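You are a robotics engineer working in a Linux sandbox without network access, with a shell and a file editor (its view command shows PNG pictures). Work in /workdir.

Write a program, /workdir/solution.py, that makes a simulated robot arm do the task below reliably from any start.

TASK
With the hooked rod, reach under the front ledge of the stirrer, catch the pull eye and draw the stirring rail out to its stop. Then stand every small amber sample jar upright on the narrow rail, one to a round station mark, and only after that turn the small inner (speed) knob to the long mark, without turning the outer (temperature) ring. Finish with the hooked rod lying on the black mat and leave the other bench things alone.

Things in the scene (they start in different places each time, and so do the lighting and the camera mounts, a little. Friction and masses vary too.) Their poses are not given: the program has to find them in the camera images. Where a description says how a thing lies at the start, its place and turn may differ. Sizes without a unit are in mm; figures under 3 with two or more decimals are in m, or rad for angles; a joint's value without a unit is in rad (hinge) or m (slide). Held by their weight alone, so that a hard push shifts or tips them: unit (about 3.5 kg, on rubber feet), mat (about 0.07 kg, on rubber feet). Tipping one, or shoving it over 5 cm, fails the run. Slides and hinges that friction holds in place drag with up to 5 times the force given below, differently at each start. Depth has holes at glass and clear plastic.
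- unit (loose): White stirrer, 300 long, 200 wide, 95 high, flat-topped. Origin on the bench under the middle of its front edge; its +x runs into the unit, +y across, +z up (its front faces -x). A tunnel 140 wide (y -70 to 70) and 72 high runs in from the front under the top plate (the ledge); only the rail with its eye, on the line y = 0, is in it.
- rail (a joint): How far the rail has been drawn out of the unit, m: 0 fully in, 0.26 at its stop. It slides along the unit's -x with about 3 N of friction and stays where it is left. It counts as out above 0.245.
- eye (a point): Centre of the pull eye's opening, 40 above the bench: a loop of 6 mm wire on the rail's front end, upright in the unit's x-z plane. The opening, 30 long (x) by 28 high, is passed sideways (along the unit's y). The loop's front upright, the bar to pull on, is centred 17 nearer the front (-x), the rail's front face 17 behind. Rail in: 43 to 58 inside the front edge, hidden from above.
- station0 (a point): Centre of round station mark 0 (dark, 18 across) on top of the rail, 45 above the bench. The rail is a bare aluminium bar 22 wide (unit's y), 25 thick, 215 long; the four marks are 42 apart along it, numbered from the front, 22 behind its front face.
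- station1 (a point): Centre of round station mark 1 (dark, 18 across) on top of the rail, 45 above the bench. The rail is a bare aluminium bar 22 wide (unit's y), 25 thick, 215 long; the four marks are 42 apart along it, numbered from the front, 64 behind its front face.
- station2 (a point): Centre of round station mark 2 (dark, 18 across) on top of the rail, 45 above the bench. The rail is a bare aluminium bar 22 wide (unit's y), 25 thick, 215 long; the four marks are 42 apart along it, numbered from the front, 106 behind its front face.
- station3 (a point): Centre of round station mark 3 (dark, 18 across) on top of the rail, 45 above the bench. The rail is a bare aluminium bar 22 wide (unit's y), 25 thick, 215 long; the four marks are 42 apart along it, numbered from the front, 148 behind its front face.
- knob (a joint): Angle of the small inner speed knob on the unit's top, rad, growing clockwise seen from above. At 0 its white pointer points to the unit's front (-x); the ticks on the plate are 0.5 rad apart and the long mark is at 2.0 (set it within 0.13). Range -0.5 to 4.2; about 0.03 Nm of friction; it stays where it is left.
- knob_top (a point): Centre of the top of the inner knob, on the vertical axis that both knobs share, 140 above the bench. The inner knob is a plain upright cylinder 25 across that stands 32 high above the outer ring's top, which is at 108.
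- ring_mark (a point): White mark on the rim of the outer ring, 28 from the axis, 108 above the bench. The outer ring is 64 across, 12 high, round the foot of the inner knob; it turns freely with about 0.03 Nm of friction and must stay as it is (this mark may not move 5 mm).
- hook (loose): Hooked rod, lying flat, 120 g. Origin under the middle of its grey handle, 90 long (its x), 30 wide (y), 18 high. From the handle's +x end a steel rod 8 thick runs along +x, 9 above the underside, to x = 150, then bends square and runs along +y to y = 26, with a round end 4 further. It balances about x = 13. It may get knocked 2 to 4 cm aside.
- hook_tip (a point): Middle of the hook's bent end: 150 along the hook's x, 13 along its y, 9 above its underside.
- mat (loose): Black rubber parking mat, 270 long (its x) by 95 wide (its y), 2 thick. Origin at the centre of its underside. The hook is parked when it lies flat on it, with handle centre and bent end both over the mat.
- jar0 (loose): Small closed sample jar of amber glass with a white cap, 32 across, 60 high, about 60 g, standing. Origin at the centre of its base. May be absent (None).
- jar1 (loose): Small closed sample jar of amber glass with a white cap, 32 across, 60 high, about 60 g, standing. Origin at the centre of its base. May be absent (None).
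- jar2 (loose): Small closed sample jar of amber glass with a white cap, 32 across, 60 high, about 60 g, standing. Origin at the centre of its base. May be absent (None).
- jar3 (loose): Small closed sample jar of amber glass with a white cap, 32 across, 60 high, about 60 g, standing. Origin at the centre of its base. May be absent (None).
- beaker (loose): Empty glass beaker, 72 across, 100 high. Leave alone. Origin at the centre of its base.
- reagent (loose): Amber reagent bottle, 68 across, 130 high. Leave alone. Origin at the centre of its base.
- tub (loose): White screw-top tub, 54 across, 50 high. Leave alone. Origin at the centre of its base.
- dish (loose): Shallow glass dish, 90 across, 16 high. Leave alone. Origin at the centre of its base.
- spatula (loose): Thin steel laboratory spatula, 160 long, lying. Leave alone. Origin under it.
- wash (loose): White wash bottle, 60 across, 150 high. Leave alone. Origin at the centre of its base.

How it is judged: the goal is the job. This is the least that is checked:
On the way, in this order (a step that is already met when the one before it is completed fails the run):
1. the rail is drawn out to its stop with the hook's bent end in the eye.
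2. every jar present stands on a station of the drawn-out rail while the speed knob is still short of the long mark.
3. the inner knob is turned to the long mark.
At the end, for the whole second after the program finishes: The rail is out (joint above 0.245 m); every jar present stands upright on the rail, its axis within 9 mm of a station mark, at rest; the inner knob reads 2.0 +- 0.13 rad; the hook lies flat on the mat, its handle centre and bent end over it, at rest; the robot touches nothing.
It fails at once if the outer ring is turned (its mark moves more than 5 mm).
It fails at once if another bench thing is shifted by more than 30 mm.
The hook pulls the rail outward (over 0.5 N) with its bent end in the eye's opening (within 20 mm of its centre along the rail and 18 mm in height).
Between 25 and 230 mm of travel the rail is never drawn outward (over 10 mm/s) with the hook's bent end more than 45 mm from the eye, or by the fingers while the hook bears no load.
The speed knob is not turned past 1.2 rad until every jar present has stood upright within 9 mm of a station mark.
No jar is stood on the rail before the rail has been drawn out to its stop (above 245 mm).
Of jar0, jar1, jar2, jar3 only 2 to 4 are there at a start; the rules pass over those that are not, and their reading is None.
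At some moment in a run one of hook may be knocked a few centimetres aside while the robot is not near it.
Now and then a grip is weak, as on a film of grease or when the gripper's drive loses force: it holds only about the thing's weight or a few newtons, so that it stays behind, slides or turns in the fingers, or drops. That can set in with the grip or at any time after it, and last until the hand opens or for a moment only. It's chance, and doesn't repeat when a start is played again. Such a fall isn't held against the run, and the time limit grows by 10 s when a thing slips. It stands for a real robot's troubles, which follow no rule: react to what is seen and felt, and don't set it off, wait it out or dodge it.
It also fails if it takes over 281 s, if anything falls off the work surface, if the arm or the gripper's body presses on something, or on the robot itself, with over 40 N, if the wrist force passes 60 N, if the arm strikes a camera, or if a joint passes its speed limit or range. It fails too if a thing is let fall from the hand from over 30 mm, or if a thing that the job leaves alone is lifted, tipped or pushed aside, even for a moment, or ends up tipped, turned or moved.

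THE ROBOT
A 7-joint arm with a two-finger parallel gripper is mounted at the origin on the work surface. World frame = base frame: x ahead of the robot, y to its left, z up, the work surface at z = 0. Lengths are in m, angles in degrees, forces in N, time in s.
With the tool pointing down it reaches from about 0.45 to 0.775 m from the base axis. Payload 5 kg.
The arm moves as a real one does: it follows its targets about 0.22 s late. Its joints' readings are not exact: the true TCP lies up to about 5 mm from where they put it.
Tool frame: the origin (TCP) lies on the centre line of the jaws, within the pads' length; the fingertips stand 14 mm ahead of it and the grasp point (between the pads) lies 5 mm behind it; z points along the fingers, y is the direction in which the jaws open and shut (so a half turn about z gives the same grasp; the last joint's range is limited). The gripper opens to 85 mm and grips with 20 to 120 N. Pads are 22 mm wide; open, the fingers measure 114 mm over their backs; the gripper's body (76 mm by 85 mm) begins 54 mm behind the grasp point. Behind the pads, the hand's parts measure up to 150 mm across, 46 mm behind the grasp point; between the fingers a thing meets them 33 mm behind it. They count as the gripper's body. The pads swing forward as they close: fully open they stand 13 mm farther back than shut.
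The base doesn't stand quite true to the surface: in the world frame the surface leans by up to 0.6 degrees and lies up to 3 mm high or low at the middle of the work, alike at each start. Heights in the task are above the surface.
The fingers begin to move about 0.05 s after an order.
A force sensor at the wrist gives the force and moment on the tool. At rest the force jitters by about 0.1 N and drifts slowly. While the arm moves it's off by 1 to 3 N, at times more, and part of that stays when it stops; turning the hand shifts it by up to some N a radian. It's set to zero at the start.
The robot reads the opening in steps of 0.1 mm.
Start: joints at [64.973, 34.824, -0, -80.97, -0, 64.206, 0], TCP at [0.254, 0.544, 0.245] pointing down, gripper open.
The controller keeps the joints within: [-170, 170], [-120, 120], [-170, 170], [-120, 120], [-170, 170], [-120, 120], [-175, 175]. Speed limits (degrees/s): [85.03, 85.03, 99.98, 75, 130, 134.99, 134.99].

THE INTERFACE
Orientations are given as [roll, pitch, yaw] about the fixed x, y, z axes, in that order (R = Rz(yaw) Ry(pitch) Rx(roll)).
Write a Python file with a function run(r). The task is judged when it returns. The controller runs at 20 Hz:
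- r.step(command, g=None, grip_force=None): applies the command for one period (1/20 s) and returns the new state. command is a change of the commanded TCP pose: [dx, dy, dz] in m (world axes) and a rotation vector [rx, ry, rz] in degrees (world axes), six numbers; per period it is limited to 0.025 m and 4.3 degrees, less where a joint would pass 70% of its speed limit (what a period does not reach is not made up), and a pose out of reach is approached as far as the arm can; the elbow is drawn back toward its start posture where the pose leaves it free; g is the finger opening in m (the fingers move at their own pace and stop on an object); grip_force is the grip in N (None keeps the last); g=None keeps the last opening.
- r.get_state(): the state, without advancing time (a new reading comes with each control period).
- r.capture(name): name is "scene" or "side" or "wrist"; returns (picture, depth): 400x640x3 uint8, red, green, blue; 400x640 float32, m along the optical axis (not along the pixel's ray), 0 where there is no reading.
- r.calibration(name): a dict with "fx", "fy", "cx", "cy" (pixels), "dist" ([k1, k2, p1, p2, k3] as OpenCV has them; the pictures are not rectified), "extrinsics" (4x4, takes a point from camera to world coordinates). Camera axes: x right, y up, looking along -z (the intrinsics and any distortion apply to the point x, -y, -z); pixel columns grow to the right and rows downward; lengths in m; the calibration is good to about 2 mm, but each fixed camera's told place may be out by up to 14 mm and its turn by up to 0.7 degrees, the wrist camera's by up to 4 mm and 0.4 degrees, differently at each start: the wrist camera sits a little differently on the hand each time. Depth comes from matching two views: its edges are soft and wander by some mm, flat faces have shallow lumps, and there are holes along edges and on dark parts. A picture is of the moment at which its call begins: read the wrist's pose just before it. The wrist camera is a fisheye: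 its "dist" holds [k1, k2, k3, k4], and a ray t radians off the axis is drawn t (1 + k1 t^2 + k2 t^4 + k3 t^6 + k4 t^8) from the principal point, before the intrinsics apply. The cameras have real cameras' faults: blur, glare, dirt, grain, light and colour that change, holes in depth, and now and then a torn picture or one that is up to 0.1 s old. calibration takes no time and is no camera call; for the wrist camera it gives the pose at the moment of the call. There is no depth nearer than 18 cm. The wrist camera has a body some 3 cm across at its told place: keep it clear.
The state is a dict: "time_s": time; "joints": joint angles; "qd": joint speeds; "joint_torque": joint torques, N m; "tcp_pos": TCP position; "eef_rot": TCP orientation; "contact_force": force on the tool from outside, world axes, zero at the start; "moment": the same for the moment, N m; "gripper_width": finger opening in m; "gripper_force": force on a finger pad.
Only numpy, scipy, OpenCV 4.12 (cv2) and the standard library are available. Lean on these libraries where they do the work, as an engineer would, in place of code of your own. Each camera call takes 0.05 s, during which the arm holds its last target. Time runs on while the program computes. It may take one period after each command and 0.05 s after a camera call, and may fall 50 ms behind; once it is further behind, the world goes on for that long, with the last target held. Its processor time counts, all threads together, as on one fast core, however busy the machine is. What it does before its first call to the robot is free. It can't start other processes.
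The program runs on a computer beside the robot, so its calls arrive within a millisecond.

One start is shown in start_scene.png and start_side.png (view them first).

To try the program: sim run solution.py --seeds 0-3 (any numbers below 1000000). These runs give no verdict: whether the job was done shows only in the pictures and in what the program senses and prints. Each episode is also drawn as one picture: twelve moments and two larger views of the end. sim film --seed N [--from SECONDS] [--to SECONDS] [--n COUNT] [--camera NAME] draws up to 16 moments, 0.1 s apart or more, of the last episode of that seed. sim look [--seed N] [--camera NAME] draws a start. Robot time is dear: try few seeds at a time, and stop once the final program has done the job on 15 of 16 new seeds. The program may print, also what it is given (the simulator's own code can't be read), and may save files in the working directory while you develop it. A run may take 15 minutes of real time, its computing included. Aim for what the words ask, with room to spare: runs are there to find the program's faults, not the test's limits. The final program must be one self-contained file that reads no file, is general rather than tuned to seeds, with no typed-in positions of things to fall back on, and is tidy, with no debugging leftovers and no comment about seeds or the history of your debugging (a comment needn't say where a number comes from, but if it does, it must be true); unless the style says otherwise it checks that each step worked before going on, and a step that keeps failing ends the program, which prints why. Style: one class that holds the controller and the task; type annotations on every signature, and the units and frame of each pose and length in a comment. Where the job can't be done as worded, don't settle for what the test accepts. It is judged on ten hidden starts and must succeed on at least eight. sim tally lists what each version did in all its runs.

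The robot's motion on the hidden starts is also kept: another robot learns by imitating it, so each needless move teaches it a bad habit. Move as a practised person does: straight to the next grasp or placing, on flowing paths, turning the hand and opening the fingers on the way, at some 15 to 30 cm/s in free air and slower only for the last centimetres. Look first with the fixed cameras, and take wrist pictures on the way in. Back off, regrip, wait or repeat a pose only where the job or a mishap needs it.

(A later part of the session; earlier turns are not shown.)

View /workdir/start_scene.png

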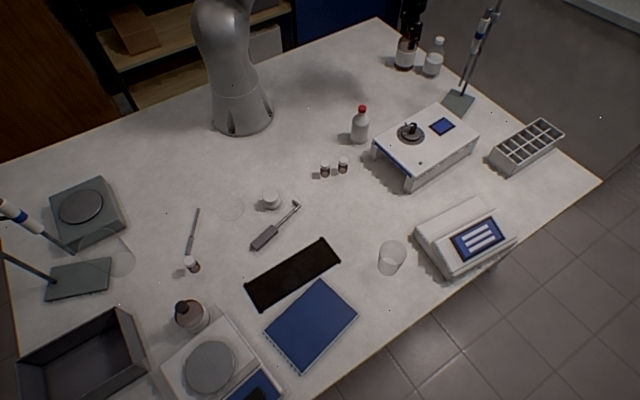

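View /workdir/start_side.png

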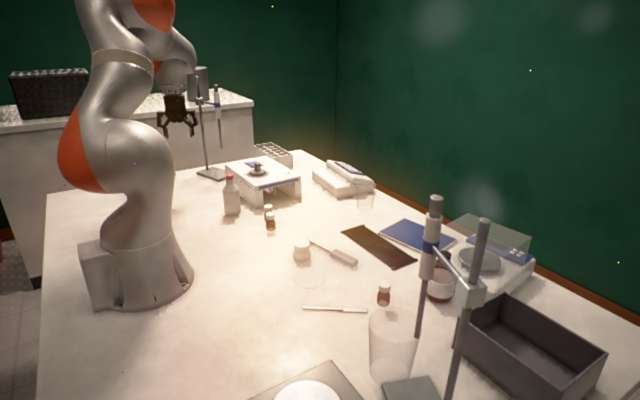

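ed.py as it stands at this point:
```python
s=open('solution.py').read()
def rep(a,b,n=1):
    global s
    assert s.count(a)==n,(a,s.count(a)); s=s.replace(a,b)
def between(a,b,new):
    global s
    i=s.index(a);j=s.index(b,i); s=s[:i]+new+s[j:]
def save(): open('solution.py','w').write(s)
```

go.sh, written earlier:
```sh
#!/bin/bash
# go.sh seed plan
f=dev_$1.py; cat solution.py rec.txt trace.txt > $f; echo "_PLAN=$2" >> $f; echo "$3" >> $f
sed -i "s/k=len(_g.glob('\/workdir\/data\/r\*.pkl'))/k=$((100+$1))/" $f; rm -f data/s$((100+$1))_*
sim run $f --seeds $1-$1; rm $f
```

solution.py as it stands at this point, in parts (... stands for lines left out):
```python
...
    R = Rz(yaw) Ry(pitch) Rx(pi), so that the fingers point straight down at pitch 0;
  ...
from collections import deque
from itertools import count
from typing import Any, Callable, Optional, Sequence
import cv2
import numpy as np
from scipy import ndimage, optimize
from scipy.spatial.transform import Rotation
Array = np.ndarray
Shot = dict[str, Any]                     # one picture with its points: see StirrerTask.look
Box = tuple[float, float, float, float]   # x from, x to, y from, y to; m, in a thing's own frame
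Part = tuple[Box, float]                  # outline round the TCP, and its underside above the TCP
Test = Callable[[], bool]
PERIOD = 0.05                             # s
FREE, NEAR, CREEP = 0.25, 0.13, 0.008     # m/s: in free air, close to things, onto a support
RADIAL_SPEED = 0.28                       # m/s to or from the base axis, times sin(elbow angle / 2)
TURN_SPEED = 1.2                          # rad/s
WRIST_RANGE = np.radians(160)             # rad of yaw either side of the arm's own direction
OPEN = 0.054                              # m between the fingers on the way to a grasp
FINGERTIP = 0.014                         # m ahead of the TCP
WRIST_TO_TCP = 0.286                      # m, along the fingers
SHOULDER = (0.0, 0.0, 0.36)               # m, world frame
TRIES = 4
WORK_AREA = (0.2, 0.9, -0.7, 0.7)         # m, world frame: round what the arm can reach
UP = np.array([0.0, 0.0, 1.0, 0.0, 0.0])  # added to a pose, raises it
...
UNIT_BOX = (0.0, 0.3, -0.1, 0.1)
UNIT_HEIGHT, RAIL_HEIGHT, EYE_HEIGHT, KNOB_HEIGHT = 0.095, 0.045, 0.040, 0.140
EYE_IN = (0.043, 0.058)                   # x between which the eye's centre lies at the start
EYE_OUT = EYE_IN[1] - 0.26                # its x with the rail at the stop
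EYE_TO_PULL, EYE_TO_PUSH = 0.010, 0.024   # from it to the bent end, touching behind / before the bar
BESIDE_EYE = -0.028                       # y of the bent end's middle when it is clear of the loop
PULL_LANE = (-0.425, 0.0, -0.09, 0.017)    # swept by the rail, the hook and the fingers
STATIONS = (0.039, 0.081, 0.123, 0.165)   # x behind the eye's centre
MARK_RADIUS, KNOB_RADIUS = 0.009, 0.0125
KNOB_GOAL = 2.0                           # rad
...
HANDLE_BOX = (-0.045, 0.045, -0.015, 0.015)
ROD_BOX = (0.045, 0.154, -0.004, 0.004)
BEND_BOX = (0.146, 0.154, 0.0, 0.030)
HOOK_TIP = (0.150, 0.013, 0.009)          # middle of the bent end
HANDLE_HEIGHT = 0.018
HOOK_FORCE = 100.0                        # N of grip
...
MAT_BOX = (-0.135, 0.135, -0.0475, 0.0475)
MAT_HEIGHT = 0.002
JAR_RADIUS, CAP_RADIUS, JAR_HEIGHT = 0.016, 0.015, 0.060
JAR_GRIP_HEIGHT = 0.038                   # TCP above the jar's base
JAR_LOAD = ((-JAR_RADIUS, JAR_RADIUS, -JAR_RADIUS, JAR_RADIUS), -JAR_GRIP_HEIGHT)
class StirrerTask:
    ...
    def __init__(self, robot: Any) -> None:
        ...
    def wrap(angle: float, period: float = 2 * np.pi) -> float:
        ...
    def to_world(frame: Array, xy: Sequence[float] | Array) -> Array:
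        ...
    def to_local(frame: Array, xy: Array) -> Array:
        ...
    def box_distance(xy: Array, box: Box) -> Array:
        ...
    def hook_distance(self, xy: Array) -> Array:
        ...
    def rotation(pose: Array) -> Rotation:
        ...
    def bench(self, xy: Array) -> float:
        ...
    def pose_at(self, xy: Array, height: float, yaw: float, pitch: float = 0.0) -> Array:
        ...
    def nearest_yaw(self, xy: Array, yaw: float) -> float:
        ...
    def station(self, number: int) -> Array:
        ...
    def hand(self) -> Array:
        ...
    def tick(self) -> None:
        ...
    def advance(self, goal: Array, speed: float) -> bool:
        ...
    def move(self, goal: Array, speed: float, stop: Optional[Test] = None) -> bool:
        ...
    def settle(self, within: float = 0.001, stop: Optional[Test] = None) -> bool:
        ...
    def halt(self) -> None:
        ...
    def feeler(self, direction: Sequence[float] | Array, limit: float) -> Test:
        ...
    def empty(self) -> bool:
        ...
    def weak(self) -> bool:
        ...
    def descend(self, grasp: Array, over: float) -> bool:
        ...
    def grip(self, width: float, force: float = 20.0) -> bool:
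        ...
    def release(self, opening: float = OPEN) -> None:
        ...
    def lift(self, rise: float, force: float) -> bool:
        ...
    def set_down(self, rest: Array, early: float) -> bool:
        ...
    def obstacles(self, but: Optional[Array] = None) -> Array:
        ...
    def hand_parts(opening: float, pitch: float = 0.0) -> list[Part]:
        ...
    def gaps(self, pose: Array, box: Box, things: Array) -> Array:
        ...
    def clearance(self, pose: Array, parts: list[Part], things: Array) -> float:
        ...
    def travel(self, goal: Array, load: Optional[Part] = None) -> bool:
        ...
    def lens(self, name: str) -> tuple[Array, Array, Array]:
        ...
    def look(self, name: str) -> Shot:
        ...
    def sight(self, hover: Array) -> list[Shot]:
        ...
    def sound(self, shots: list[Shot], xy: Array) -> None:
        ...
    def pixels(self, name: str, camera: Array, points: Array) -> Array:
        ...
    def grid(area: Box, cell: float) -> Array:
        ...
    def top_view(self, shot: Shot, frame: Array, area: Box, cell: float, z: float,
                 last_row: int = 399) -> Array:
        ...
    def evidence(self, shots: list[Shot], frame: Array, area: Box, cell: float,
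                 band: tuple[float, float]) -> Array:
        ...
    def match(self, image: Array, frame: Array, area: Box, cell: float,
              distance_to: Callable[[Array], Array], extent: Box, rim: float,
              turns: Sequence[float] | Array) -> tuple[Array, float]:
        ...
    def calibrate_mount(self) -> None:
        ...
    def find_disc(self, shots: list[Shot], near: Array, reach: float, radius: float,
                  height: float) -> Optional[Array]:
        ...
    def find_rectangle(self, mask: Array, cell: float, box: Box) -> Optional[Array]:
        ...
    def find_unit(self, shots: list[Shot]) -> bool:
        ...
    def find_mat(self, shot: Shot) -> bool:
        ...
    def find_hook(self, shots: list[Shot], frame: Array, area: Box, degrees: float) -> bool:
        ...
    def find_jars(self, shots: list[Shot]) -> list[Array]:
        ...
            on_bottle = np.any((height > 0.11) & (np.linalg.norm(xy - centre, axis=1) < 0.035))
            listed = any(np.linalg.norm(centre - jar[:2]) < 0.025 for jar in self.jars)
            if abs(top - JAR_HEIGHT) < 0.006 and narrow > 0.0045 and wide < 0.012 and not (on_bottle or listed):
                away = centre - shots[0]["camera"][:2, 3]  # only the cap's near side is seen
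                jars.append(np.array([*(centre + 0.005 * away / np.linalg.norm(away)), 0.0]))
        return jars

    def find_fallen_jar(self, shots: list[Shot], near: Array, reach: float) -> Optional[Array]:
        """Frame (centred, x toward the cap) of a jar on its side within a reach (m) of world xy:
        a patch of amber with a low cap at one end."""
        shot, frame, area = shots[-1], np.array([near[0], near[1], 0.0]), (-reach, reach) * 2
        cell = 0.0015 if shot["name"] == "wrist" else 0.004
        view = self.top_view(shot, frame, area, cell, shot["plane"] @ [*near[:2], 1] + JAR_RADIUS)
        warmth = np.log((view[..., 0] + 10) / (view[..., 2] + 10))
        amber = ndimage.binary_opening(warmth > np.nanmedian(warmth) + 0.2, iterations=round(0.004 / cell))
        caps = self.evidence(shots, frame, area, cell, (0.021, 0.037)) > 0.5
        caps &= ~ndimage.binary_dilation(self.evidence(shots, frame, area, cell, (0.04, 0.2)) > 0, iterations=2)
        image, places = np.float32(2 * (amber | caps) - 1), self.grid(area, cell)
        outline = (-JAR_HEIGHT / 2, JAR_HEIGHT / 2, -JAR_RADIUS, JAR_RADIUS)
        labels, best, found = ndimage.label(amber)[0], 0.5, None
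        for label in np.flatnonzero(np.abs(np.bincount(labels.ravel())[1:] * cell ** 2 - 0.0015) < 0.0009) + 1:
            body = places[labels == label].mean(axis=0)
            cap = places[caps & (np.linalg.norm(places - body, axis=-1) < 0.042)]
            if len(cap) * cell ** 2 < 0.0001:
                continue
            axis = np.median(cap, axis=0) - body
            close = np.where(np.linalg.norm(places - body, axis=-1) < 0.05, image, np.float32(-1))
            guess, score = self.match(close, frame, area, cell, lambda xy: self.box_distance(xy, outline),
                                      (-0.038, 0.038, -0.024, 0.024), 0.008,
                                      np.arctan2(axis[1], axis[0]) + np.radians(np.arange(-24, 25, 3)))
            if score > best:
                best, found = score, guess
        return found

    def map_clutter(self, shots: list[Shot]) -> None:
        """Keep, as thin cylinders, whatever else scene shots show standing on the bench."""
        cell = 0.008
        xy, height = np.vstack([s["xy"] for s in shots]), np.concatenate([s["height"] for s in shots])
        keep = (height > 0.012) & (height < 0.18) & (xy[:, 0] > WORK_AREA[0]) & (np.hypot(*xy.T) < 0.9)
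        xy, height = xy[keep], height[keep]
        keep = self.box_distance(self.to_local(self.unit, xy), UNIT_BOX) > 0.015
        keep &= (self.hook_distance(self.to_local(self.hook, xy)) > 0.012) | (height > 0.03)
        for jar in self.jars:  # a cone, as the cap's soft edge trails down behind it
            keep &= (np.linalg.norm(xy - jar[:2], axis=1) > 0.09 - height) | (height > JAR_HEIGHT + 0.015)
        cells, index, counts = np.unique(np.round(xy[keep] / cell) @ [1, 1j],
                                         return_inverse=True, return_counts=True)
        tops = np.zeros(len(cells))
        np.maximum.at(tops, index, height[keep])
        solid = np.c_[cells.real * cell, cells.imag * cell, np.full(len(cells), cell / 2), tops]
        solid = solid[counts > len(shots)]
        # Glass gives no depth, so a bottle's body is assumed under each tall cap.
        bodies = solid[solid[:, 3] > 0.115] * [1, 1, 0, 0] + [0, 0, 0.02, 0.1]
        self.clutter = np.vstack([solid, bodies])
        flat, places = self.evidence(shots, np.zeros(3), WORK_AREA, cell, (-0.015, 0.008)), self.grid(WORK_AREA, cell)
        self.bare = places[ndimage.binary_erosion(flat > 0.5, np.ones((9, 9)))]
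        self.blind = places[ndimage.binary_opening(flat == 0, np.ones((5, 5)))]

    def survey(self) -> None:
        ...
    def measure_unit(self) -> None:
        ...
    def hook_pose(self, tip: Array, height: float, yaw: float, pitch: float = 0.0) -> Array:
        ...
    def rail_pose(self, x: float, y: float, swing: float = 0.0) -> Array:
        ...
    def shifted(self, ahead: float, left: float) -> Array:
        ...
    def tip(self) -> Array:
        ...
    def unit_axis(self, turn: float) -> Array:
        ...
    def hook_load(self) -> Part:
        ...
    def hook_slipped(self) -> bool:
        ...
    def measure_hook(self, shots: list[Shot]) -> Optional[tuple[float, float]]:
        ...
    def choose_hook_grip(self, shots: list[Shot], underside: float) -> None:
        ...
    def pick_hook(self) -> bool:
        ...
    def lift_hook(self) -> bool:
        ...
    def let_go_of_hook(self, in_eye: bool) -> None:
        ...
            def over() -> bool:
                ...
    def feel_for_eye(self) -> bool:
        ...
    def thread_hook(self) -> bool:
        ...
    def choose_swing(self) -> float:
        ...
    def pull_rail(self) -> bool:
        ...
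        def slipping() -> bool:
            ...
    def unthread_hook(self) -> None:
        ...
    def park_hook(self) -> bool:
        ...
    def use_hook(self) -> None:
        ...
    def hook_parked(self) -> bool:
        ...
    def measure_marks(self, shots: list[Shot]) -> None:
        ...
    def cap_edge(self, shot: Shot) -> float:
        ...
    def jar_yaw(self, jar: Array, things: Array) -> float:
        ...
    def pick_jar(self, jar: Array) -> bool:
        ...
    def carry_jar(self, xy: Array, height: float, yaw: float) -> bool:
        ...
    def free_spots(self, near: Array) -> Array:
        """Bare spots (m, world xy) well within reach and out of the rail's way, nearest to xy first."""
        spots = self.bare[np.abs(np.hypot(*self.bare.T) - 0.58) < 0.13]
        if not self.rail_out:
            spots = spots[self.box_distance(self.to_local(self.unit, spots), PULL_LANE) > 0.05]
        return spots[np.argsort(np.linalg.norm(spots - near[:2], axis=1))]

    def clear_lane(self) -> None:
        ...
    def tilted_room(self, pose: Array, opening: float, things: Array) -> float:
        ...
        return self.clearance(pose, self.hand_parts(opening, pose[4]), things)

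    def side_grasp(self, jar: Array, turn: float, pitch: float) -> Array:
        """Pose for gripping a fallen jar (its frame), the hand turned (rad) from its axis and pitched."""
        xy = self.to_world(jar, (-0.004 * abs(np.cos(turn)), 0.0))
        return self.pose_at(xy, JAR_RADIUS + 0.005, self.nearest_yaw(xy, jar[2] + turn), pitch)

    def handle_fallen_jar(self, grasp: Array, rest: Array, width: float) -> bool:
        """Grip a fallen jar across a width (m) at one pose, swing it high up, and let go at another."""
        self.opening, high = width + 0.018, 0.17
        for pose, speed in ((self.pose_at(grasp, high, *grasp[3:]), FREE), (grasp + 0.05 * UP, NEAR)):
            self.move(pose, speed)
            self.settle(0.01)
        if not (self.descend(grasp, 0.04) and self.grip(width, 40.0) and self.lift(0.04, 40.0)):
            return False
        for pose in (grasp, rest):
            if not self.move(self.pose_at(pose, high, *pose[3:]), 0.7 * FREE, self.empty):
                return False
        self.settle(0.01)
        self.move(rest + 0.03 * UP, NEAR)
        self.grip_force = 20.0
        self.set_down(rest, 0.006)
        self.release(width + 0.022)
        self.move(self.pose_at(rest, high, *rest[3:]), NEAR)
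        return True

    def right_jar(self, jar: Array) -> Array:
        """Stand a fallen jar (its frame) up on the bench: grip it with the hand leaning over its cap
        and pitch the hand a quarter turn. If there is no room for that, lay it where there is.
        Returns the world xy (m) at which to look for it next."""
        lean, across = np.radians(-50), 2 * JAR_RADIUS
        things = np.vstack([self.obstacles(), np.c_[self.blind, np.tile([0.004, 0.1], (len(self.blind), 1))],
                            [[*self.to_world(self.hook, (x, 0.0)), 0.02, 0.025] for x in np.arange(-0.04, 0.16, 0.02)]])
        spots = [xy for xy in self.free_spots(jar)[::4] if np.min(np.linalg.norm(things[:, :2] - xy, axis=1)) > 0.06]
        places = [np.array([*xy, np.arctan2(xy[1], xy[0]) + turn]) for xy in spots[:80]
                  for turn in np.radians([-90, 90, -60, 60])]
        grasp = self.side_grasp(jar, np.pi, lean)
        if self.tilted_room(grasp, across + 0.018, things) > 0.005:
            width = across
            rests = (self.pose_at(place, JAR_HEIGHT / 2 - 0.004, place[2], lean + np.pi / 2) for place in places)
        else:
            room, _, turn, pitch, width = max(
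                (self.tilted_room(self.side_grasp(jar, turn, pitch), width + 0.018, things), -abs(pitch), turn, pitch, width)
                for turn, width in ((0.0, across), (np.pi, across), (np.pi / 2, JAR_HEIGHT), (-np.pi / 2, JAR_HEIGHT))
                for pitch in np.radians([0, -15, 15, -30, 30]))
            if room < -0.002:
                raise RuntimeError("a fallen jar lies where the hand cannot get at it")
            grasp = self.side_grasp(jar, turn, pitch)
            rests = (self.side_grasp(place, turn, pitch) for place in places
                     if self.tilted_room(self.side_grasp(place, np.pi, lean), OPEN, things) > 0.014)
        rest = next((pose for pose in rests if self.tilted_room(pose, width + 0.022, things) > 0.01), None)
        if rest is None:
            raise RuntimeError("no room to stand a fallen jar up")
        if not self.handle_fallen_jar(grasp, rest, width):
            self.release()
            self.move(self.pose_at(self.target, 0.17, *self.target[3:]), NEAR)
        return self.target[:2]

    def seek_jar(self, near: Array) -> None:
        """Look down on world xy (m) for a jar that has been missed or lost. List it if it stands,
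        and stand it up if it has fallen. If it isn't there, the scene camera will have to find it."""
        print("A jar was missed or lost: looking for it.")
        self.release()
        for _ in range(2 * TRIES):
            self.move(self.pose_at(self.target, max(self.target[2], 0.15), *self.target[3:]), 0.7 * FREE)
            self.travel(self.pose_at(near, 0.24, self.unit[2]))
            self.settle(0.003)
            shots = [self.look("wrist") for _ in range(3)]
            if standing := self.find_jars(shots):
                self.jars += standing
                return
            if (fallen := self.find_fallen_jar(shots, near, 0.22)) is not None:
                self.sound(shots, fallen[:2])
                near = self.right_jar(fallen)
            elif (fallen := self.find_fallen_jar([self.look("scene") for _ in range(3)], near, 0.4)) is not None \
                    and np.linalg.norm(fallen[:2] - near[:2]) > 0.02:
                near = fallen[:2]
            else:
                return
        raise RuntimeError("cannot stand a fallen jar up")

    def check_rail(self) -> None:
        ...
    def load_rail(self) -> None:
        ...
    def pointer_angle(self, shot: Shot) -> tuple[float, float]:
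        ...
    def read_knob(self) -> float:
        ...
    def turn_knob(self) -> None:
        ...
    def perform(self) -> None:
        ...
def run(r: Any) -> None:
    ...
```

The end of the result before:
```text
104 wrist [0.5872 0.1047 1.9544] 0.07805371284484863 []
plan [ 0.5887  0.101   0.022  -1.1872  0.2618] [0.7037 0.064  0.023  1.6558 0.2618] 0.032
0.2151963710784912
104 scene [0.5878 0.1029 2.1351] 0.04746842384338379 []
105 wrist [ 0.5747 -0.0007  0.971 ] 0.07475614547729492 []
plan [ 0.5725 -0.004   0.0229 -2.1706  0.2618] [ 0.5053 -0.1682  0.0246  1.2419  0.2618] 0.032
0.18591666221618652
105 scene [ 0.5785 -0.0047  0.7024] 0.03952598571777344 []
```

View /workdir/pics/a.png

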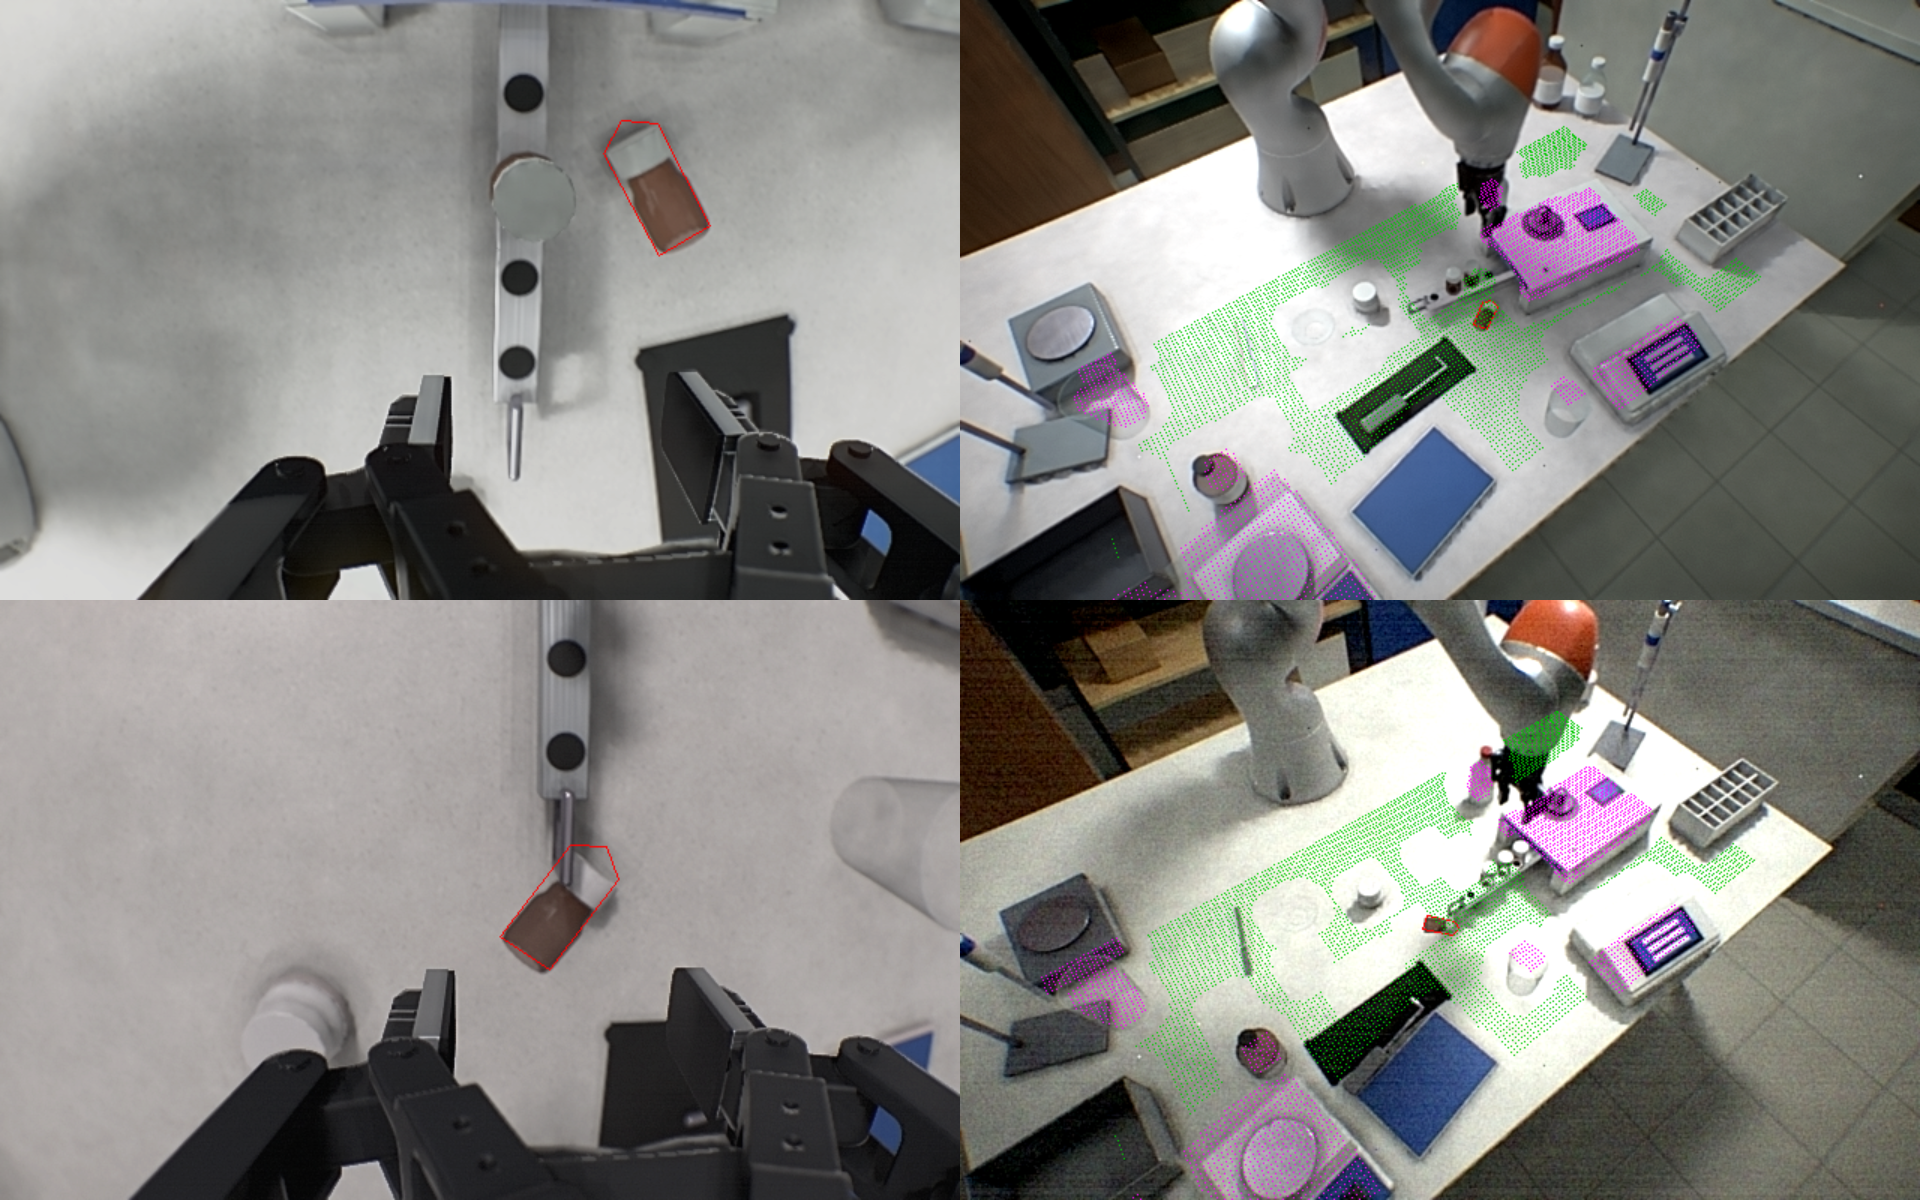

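```bash
cd /workdir; python3 - <<'E'
from ed import *
rep("ndimage.binary_opening(flat == 0, np.ones((5, 5)))","ndimage.binary_opening(ndimage.binary_closing(flat == 0, iterations=2), np.ones((5, 5)))")
rep('''        if not self.rail_out:
            spots =''','''        spots = spots[(self.box_distance(self.to_local(self.mat, spots), MAT_BOX) > 0.04)
                      & (self.hook_distance(self.to_local(self.hook, spots)) > 0.06)]
        if not self.rail_out:
            spots =''')
save()
E
cat >> trace.txt <<'E'
_wrap('find_fallen_jar',lambda t,a,x,p:(a[0][0]['name'],x))
_wrap('handle_fallen_jar',lambda t,a,x,p:(x,*a))
E
./go.sh 4 "[('load_rail+carry_jar+travel',14,'drop')]" > o4 & ./go.sh 5 "[('pull_rail',20,'grease'),('load_rail+carry_jar+travel',45,'drop')]" > o5; wait; cat o4 o5
```

```text
seed 4: ran (57.25 s, 0.1 s of it while the program computed)
  peaks (forces smoothed over 0.04 s; joint_speed as a share of its limit): {'wrist_N': 24.34, 'joint_speed': 0.58}
  printed:
    saving 104
    [0.3] survey (3, array([ 0.0267, -0.7276, -4.0246]))
    [3.7] find_disc ('0.060', array([1., 5.]))
    [7.8] set_down (True, 'dz 1.7 doubt 2.5 F 10')
    [10.2] measure_hook (array([ 0.009, -0.   ]), array([ 0.5191, -0.213 ,  1.5708]))
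    [18.7] pull_rail (True, 'eye -205.1', 'drag 3.7', 'peak 16.1')
    [21.3] set_down (True, 'dz 1.7 doubt 4.5 F 23')
    [23.9] find_disc ('0.060', array([1., 2.]))
    [23.9] measure_marks (True, array([2.5 , 0.75]))
    [26.7] measure_marks (True, array([-1.  , -0.25]))
    [27.9] set_down (True, 'dz 0.7 doubt 2.5 F 13')
    [29.6] find_disc ('0.060', array([0., 0.]))
    [31.8] INJECT drop load_rail+carry_jar+travel [0.6538 0.0614 0.0785]
    [32.4] A jar was missed or lost: looking for it.
    [35.1] find_disc ('0.060', array([2., 2.]))
    [39.4] set_down (True, 'dz 0.3 doubt 2.5 F 18')
    [42.4] find_disc ('0.060', array([2., 7.]))
    [47.8] set_down (True, 'dz 0.3 doubt 2.5 F 17')
    [49.6] find_disc ('0.105', array([0., 0.]))
    [49.7] find_disc ('0.105', array([0., 0.]))
    [49.8] find_disc ('0.105', array([-0.,  1.]))
    [51.0] find_disc ('0.140', array([-2., -1.]))
    [52.2] read_knob 0.06
    [55.1] read_knob 1.98
    [56.0] hook_parked (True, array([-62.9937, -10.4843,  87.0063,   2.5157]))
seed 4 drawn, picture: /workdir/pics/film_34_4.png
1 run
seed 5: ran (56.31 s, 0.46 s of it while the program computed)
  peaks (forces smoothed over 0.04 s; joint_speed as a share of its limit): {'wrist_N': 25.07, 'joint_speed': 0.7}
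  printed:
    saving 105
    [0.4] survey (4, array([-1.7701, -1.5556, -2.723 ]))
    [4.7] measure_hook (array([ 0.009, -0.   ]), array([ 0.5682, -0.1867,  1.597 ]))
    [10.7] INJECT grease pull_rail [0.5792 0.1152 0.0507]
    [13.3] pull_rail (True, 'eye -205.3', 'drag 4.4', 'peak 10.2')
    [15.5] set_down (True, 'dz 4.9 doubt 4.5 F 10')
    [18.4] find_disc ('0.060', array([2., 6.]))
    [18.4] measure_marks (True, array([ 3.5, -3.5]))
    [21.3] measure_marks (True, array([0., 0.]))
    [22.5] set_down (True, 'dz 0.3 doubt 2.5 F 12')
    [24.4] find_disc ('0.060', array([0., 4.]))
    [28.5] set_down (True, 'dz 0.7 doubt 2.5 F 12')
    [31.4] find_disc ('0.060', array([-2.,  8.]))
    [34.4] INJECT drop load_rail+carry_jar+travel [ 0.5346 -0.0844  0.1102]
    [35.0] A jar was missed or lost: looking for it.
    [36.7] find_fallen_jar ('wrist', array([0.5907, 0.0097, 0.7857]))
    [46.3] set_down (True, 'dz 3.3 doubt 6.0 F 25')
    [47.6] handle_fallen_jar (True, array([ 0.5907,  0.0097,  0.0238, -0.7851,  0.2618]), array([ 0.514 , -0.2   ,  0.0247, -0.3711,  0.2618]), 0.06)
    [49.9] find_fallen_jar ('wrist', array([ 0.5161, -0.1982,  1.0782]))
    .right_jar(fallen)
      File "/workdir/dev_5.py", line 1088, in right_jar
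        if not self.handle_fallen_jar(grasp, rest, width):
               ~~~~~~~~~~~~~~~~~~~~~~^^^^^^^^^^^^^^^^^^^^
      File "/workdir/dev_5.py", line 1292, in g
        pre=(self.eye,self.rail_y); x=f(self,*a,**k); m=show(self,a,x,pre)
                                      ~^^^^^^^^^^^^^
      File "/workdir/dev_5.py", line 1047, in handle_fallen_jar
        self.settle(0.01)
        ~~~~~~~~~~~^^^^^^
      File "/workdir/dev_5.py", line 204, in settle
        raise RuntimeError("the arm does not reach its pose")
    RuntimeError: the arm does not reach its pose
seed 5 drawn, picture: /workdir/pics/film_33_5.png
1 run
```

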